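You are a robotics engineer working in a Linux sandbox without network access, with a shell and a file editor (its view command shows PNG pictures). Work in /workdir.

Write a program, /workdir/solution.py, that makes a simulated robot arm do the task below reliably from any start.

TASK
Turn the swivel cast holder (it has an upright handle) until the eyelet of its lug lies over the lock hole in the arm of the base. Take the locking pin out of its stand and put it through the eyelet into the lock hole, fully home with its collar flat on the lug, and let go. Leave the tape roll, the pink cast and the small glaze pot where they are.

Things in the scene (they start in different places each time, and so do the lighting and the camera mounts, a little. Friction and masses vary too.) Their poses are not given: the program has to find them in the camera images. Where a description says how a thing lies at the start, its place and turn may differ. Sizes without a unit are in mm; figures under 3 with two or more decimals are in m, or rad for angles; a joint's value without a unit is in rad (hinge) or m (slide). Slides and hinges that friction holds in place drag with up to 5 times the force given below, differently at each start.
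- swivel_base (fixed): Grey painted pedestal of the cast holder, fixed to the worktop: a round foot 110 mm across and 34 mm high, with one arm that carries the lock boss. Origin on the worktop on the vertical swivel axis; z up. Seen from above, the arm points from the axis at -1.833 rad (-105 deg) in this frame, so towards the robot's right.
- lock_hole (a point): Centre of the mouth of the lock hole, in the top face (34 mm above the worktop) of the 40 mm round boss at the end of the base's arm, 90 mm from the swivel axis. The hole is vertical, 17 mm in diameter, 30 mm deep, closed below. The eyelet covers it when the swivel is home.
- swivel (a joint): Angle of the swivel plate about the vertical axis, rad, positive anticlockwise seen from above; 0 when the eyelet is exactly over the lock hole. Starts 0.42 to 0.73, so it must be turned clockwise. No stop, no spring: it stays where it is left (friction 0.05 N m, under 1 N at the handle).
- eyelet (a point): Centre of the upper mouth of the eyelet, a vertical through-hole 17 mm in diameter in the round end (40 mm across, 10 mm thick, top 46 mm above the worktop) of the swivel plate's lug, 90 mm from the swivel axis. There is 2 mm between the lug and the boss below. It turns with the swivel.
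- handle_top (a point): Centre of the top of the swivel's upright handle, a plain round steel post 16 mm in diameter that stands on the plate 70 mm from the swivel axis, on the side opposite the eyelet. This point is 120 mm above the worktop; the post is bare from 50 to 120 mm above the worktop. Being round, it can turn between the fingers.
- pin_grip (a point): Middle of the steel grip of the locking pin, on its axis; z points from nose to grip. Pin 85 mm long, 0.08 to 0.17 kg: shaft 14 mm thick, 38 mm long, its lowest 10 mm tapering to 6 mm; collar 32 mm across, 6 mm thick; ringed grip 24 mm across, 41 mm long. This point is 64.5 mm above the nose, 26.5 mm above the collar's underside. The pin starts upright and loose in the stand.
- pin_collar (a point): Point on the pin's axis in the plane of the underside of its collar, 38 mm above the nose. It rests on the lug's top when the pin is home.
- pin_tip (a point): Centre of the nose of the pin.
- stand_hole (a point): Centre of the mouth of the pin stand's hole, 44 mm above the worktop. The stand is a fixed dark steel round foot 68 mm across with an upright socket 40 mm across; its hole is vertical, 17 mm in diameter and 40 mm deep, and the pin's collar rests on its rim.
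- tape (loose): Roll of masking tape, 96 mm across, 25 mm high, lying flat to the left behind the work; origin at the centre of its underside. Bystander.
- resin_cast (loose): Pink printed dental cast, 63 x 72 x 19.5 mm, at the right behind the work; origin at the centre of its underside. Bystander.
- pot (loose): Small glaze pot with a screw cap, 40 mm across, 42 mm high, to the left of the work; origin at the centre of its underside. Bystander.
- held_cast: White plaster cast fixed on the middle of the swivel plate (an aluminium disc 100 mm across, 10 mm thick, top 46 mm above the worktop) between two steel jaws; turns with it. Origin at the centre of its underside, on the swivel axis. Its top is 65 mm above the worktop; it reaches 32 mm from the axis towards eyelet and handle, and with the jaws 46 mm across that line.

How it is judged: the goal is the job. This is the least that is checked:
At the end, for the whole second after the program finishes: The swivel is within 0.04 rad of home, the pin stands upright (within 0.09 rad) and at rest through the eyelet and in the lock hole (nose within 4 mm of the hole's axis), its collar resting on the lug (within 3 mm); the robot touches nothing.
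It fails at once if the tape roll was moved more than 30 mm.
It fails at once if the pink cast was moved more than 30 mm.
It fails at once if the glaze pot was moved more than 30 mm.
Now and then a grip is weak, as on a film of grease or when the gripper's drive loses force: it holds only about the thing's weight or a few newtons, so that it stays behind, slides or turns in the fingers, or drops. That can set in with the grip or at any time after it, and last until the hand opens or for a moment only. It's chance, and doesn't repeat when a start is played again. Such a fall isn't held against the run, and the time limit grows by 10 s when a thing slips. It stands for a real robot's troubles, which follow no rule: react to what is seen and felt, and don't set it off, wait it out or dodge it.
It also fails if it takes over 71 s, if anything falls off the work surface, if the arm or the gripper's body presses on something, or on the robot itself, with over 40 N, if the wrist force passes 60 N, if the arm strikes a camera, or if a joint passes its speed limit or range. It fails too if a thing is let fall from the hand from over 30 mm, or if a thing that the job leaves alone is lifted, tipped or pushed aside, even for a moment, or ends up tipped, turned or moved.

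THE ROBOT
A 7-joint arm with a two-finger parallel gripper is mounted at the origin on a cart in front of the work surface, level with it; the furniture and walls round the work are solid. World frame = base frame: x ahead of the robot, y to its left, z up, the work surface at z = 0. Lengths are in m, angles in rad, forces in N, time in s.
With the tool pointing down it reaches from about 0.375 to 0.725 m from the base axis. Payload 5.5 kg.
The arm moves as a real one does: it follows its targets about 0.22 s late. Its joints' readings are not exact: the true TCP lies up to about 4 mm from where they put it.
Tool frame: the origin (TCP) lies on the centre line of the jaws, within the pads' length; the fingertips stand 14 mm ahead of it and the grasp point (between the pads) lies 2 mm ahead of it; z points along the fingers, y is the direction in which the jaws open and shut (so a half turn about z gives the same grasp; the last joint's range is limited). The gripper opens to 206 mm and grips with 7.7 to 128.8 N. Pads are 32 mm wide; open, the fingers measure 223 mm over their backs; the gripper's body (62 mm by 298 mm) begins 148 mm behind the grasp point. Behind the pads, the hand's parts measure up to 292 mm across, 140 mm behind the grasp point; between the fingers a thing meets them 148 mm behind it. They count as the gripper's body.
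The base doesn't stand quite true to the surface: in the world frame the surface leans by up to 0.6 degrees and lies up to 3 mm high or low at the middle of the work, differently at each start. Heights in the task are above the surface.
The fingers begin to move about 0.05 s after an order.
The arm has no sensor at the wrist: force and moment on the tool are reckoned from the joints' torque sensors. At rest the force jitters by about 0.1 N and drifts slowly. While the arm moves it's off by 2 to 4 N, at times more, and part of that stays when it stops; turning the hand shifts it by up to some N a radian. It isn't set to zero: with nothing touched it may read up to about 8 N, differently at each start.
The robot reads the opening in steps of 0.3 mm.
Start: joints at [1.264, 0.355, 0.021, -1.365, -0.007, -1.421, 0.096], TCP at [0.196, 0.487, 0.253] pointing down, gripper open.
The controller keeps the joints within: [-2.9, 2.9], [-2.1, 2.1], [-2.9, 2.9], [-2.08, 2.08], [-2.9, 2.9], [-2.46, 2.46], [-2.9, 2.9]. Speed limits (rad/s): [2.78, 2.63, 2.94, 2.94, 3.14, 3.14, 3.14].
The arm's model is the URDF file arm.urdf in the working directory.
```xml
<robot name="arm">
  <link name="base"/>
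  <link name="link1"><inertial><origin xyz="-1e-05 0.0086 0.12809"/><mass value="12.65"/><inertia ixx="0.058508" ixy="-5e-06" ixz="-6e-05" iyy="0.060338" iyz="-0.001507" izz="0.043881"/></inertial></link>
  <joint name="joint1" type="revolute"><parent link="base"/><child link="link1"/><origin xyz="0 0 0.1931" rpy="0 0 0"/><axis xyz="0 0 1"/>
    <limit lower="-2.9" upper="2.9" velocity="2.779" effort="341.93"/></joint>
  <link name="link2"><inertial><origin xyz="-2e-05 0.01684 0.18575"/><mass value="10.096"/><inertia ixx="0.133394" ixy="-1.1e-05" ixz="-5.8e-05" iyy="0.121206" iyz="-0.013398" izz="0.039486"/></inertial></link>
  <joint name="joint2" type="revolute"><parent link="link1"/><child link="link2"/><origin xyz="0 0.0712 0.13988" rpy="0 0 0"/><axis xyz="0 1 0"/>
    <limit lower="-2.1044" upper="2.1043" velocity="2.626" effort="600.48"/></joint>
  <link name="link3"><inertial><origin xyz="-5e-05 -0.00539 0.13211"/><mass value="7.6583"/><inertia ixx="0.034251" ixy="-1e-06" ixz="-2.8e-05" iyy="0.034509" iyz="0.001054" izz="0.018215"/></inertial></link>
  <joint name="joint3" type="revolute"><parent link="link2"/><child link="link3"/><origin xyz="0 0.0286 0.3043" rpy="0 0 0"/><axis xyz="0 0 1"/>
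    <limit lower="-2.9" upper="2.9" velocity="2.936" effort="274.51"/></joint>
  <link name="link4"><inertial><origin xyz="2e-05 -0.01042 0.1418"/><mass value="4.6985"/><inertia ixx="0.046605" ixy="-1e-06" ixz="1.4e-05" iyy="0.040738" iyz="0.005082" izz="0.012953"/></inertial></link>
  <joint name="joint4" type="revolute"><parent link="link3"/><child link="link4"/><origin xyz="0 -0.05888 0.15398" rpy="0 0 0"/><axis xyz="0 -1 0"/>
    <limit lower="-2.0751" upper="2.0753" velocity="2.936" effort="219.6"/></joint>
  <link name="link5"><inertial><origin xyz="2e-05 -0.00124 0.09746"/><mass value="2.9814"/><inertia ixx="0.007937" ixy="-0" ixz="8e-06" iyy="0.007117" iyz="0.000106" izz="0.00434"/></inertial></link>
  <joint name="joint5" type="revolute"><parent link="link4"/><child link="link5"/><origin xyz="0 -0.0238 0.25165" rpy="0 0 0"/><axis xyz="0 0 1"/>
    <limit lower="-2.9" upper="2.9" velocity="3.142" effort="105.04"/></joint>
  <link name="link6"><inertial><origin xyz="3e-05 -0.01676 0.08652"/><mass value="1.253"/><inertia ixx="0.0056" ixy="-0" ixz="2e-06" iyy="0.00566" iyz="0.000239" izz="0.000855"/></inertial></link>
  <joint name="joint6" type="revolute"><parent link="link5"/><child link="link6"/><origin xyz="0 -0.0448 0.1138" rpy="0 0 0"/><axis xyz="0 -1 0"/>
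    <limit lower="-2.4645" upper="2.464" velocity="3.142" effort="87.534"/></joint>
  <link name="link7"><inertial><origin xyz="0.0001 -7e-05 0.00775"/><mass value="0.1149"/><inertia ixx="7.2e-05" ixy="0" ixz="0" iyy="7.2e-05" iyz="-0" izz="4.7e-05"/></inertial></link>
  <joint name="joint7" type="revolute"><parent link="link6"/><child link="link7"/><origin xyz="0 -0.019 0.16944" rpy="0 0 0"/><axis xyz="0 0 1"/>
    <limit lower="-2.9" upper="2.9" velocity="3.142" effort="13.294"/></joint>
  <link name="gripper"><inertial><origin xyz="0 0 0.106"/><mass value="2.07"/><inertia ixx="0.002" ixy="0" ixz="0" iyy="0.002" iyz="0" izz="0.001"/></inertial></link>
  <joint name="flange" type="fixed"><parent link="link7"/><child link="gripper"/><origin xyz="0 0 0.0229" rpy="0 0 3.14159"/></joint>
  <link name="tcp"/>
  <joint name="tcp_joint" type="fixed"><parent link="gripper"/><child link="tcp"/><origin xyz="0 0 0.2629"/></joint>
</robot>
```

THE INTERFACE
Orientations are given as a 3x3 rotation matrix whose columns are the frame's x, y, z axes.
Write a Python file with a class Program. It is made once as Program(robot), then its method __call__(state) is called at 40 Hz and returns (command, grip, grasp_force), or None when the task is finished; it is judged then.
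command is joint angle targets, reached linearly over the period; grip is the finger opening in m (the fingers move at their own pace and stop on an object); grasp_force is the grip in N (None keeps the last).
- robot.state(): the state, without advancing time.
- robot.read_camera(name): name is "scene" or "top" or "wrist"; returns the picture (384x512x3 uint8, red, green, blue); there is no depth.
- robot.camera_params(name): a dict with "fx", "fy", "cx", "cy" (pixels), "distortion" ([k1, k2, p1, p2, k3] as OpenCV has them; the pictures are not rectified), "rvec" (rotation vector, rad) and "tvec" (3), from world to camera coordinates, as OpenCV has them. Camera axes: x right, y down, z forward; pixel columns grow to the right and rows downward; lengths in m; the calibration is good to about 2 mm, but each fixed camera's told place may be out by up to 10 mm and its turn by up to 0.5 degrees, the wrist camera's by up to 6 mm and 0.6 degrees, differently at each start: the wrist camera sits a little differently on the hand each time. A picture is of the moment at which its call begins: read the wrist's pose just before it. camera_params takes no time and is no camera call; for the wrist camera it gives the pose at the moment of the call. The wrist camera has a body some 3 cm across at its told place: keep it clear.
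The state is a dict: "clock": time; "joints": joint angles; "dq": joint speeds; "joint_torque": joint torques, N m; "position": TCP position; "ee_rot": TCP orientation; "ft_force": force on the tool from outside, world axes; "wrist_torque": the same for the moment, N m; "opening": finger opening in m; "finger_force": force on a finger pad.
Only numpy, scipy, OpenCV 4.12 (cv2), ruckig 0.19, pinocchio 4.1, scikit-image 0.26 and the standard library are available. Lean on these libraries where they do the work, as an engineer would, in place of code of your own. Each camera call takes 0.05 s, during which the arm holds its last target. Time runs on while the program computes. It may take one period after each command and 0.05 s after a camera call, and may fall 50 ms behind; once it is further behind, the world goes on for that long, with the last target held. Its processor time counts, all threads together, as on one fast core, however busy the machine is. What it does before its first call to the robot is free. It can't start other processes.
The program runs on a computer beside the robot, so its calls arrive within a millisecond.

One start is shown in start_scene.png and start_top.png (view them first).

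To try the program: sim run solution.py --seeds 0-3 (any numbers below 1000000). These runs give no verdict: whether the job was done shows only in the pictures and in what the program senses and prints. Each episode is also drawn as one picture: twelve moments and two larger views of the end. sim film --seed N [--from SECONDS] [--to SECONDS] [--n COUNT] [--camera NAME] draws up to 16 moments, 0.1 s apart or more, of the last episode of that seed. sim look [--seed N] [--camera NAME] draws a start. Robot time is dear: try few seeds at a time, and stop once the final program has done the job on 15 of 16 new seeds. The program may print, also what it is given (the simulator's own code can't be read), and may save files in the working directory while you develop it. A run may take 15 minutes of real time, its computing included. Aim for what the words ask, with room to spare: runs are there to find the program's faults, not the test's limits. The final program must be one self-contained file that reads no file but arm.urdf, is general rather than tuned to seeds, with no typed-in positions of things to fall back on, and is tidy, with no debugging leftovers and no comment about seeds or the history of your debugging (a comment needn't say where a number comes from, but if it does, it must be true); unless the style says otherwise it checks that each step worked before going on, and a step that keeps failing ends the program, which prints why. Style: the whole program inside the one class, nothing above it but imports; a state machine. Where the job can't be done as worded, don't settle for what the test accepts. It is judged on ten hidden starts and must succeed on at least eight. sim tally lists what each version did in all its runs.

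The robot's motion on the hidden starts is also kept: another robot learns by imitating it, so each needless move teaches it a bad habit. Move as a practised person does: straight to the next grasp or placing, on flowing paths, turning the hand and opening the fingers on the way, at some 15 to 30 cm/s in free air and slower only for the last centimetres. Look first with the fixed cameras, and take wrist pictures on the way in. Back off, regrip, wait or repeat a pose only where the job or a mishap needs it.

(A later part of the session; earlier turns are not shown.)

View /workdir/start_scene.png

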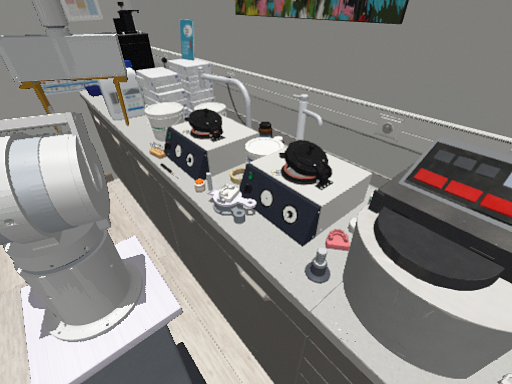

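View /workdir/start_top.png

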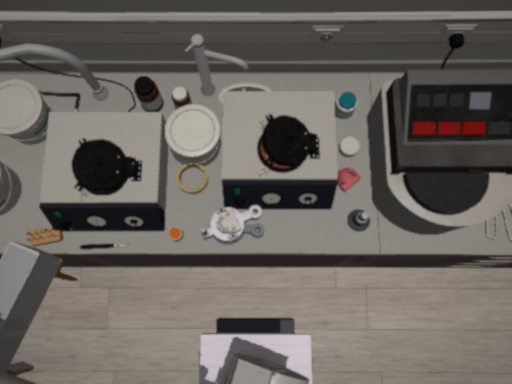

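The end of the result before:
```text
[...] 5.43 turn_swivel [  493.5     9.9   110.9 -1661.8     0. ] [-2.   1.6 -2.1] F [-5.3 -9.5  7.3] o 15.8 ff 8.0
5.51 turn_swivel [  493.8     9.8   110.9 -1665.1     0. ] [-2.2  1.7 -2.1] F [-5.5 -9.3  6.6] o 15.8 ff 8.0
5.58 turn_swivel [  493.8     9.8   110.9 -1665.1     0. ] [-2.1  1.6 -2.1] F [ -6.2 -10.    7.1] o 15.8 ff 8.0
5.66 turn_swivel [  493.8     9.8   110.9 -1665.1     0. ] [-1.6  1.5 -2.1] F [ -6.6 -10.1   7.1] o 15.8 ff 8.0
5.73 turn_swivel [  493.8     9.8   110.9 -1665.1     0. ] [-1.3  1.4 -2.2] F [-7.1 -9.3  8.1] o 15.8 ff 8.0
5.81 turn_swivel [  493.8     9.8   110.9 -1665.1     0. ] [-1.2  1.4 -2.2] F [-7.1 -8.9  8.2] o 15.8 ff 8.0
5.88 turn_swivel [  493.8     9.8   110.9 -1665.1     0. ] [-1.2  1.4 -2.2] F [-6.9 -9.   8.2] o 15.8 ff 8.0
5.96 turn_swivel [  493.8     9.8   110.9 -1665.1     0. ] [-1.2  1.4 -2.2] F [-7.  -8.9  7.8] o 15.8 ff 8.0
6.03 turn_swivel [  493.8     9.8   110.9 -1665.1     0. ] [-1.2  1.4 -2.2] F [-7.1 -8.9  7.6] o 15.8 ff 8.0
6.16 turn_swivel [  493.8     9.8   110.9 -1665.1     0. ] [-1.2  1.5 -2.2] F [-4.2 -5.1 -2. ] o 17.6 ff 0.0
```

```bash
cd /workdir; python - <<'E'
import pickle,cv2,numpy as np
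T=[];F=[]
for k in range(6):
    L=pickle.load(open('dev/logs/%03d.pkl'%k,'rb'))
    i=[f[1] for f in L['fits'] if f[0]=='held'][2]
    T.append(cv2.resize(L['pics'][i][3][188:262,245:315,::-1],None,fx=8,fy=8,interpolation=cv2.INTER_CUBIC))
    if k==3:
        for i in [f[1] for f in L['fits'] if f[0]=='stand']+[f[1] for f in L['fits'] if f[0]=='held'][:3]: F.append(L['pics'][i][3][...,::-1]); print(i)
cv2.imwrite('dev/W.png',np.vstack([np.hstack(T[:3]),np.hstack(T[3:])]))
cv2.imwrite('dev/S.png',np.vstack([np.hstack(F[:3]),np.hstack(F[3:])]))
E
```

View /workdir/dev/W.png

View /workdir/dev/S.png

```text
7
8
9
10
11
12
```

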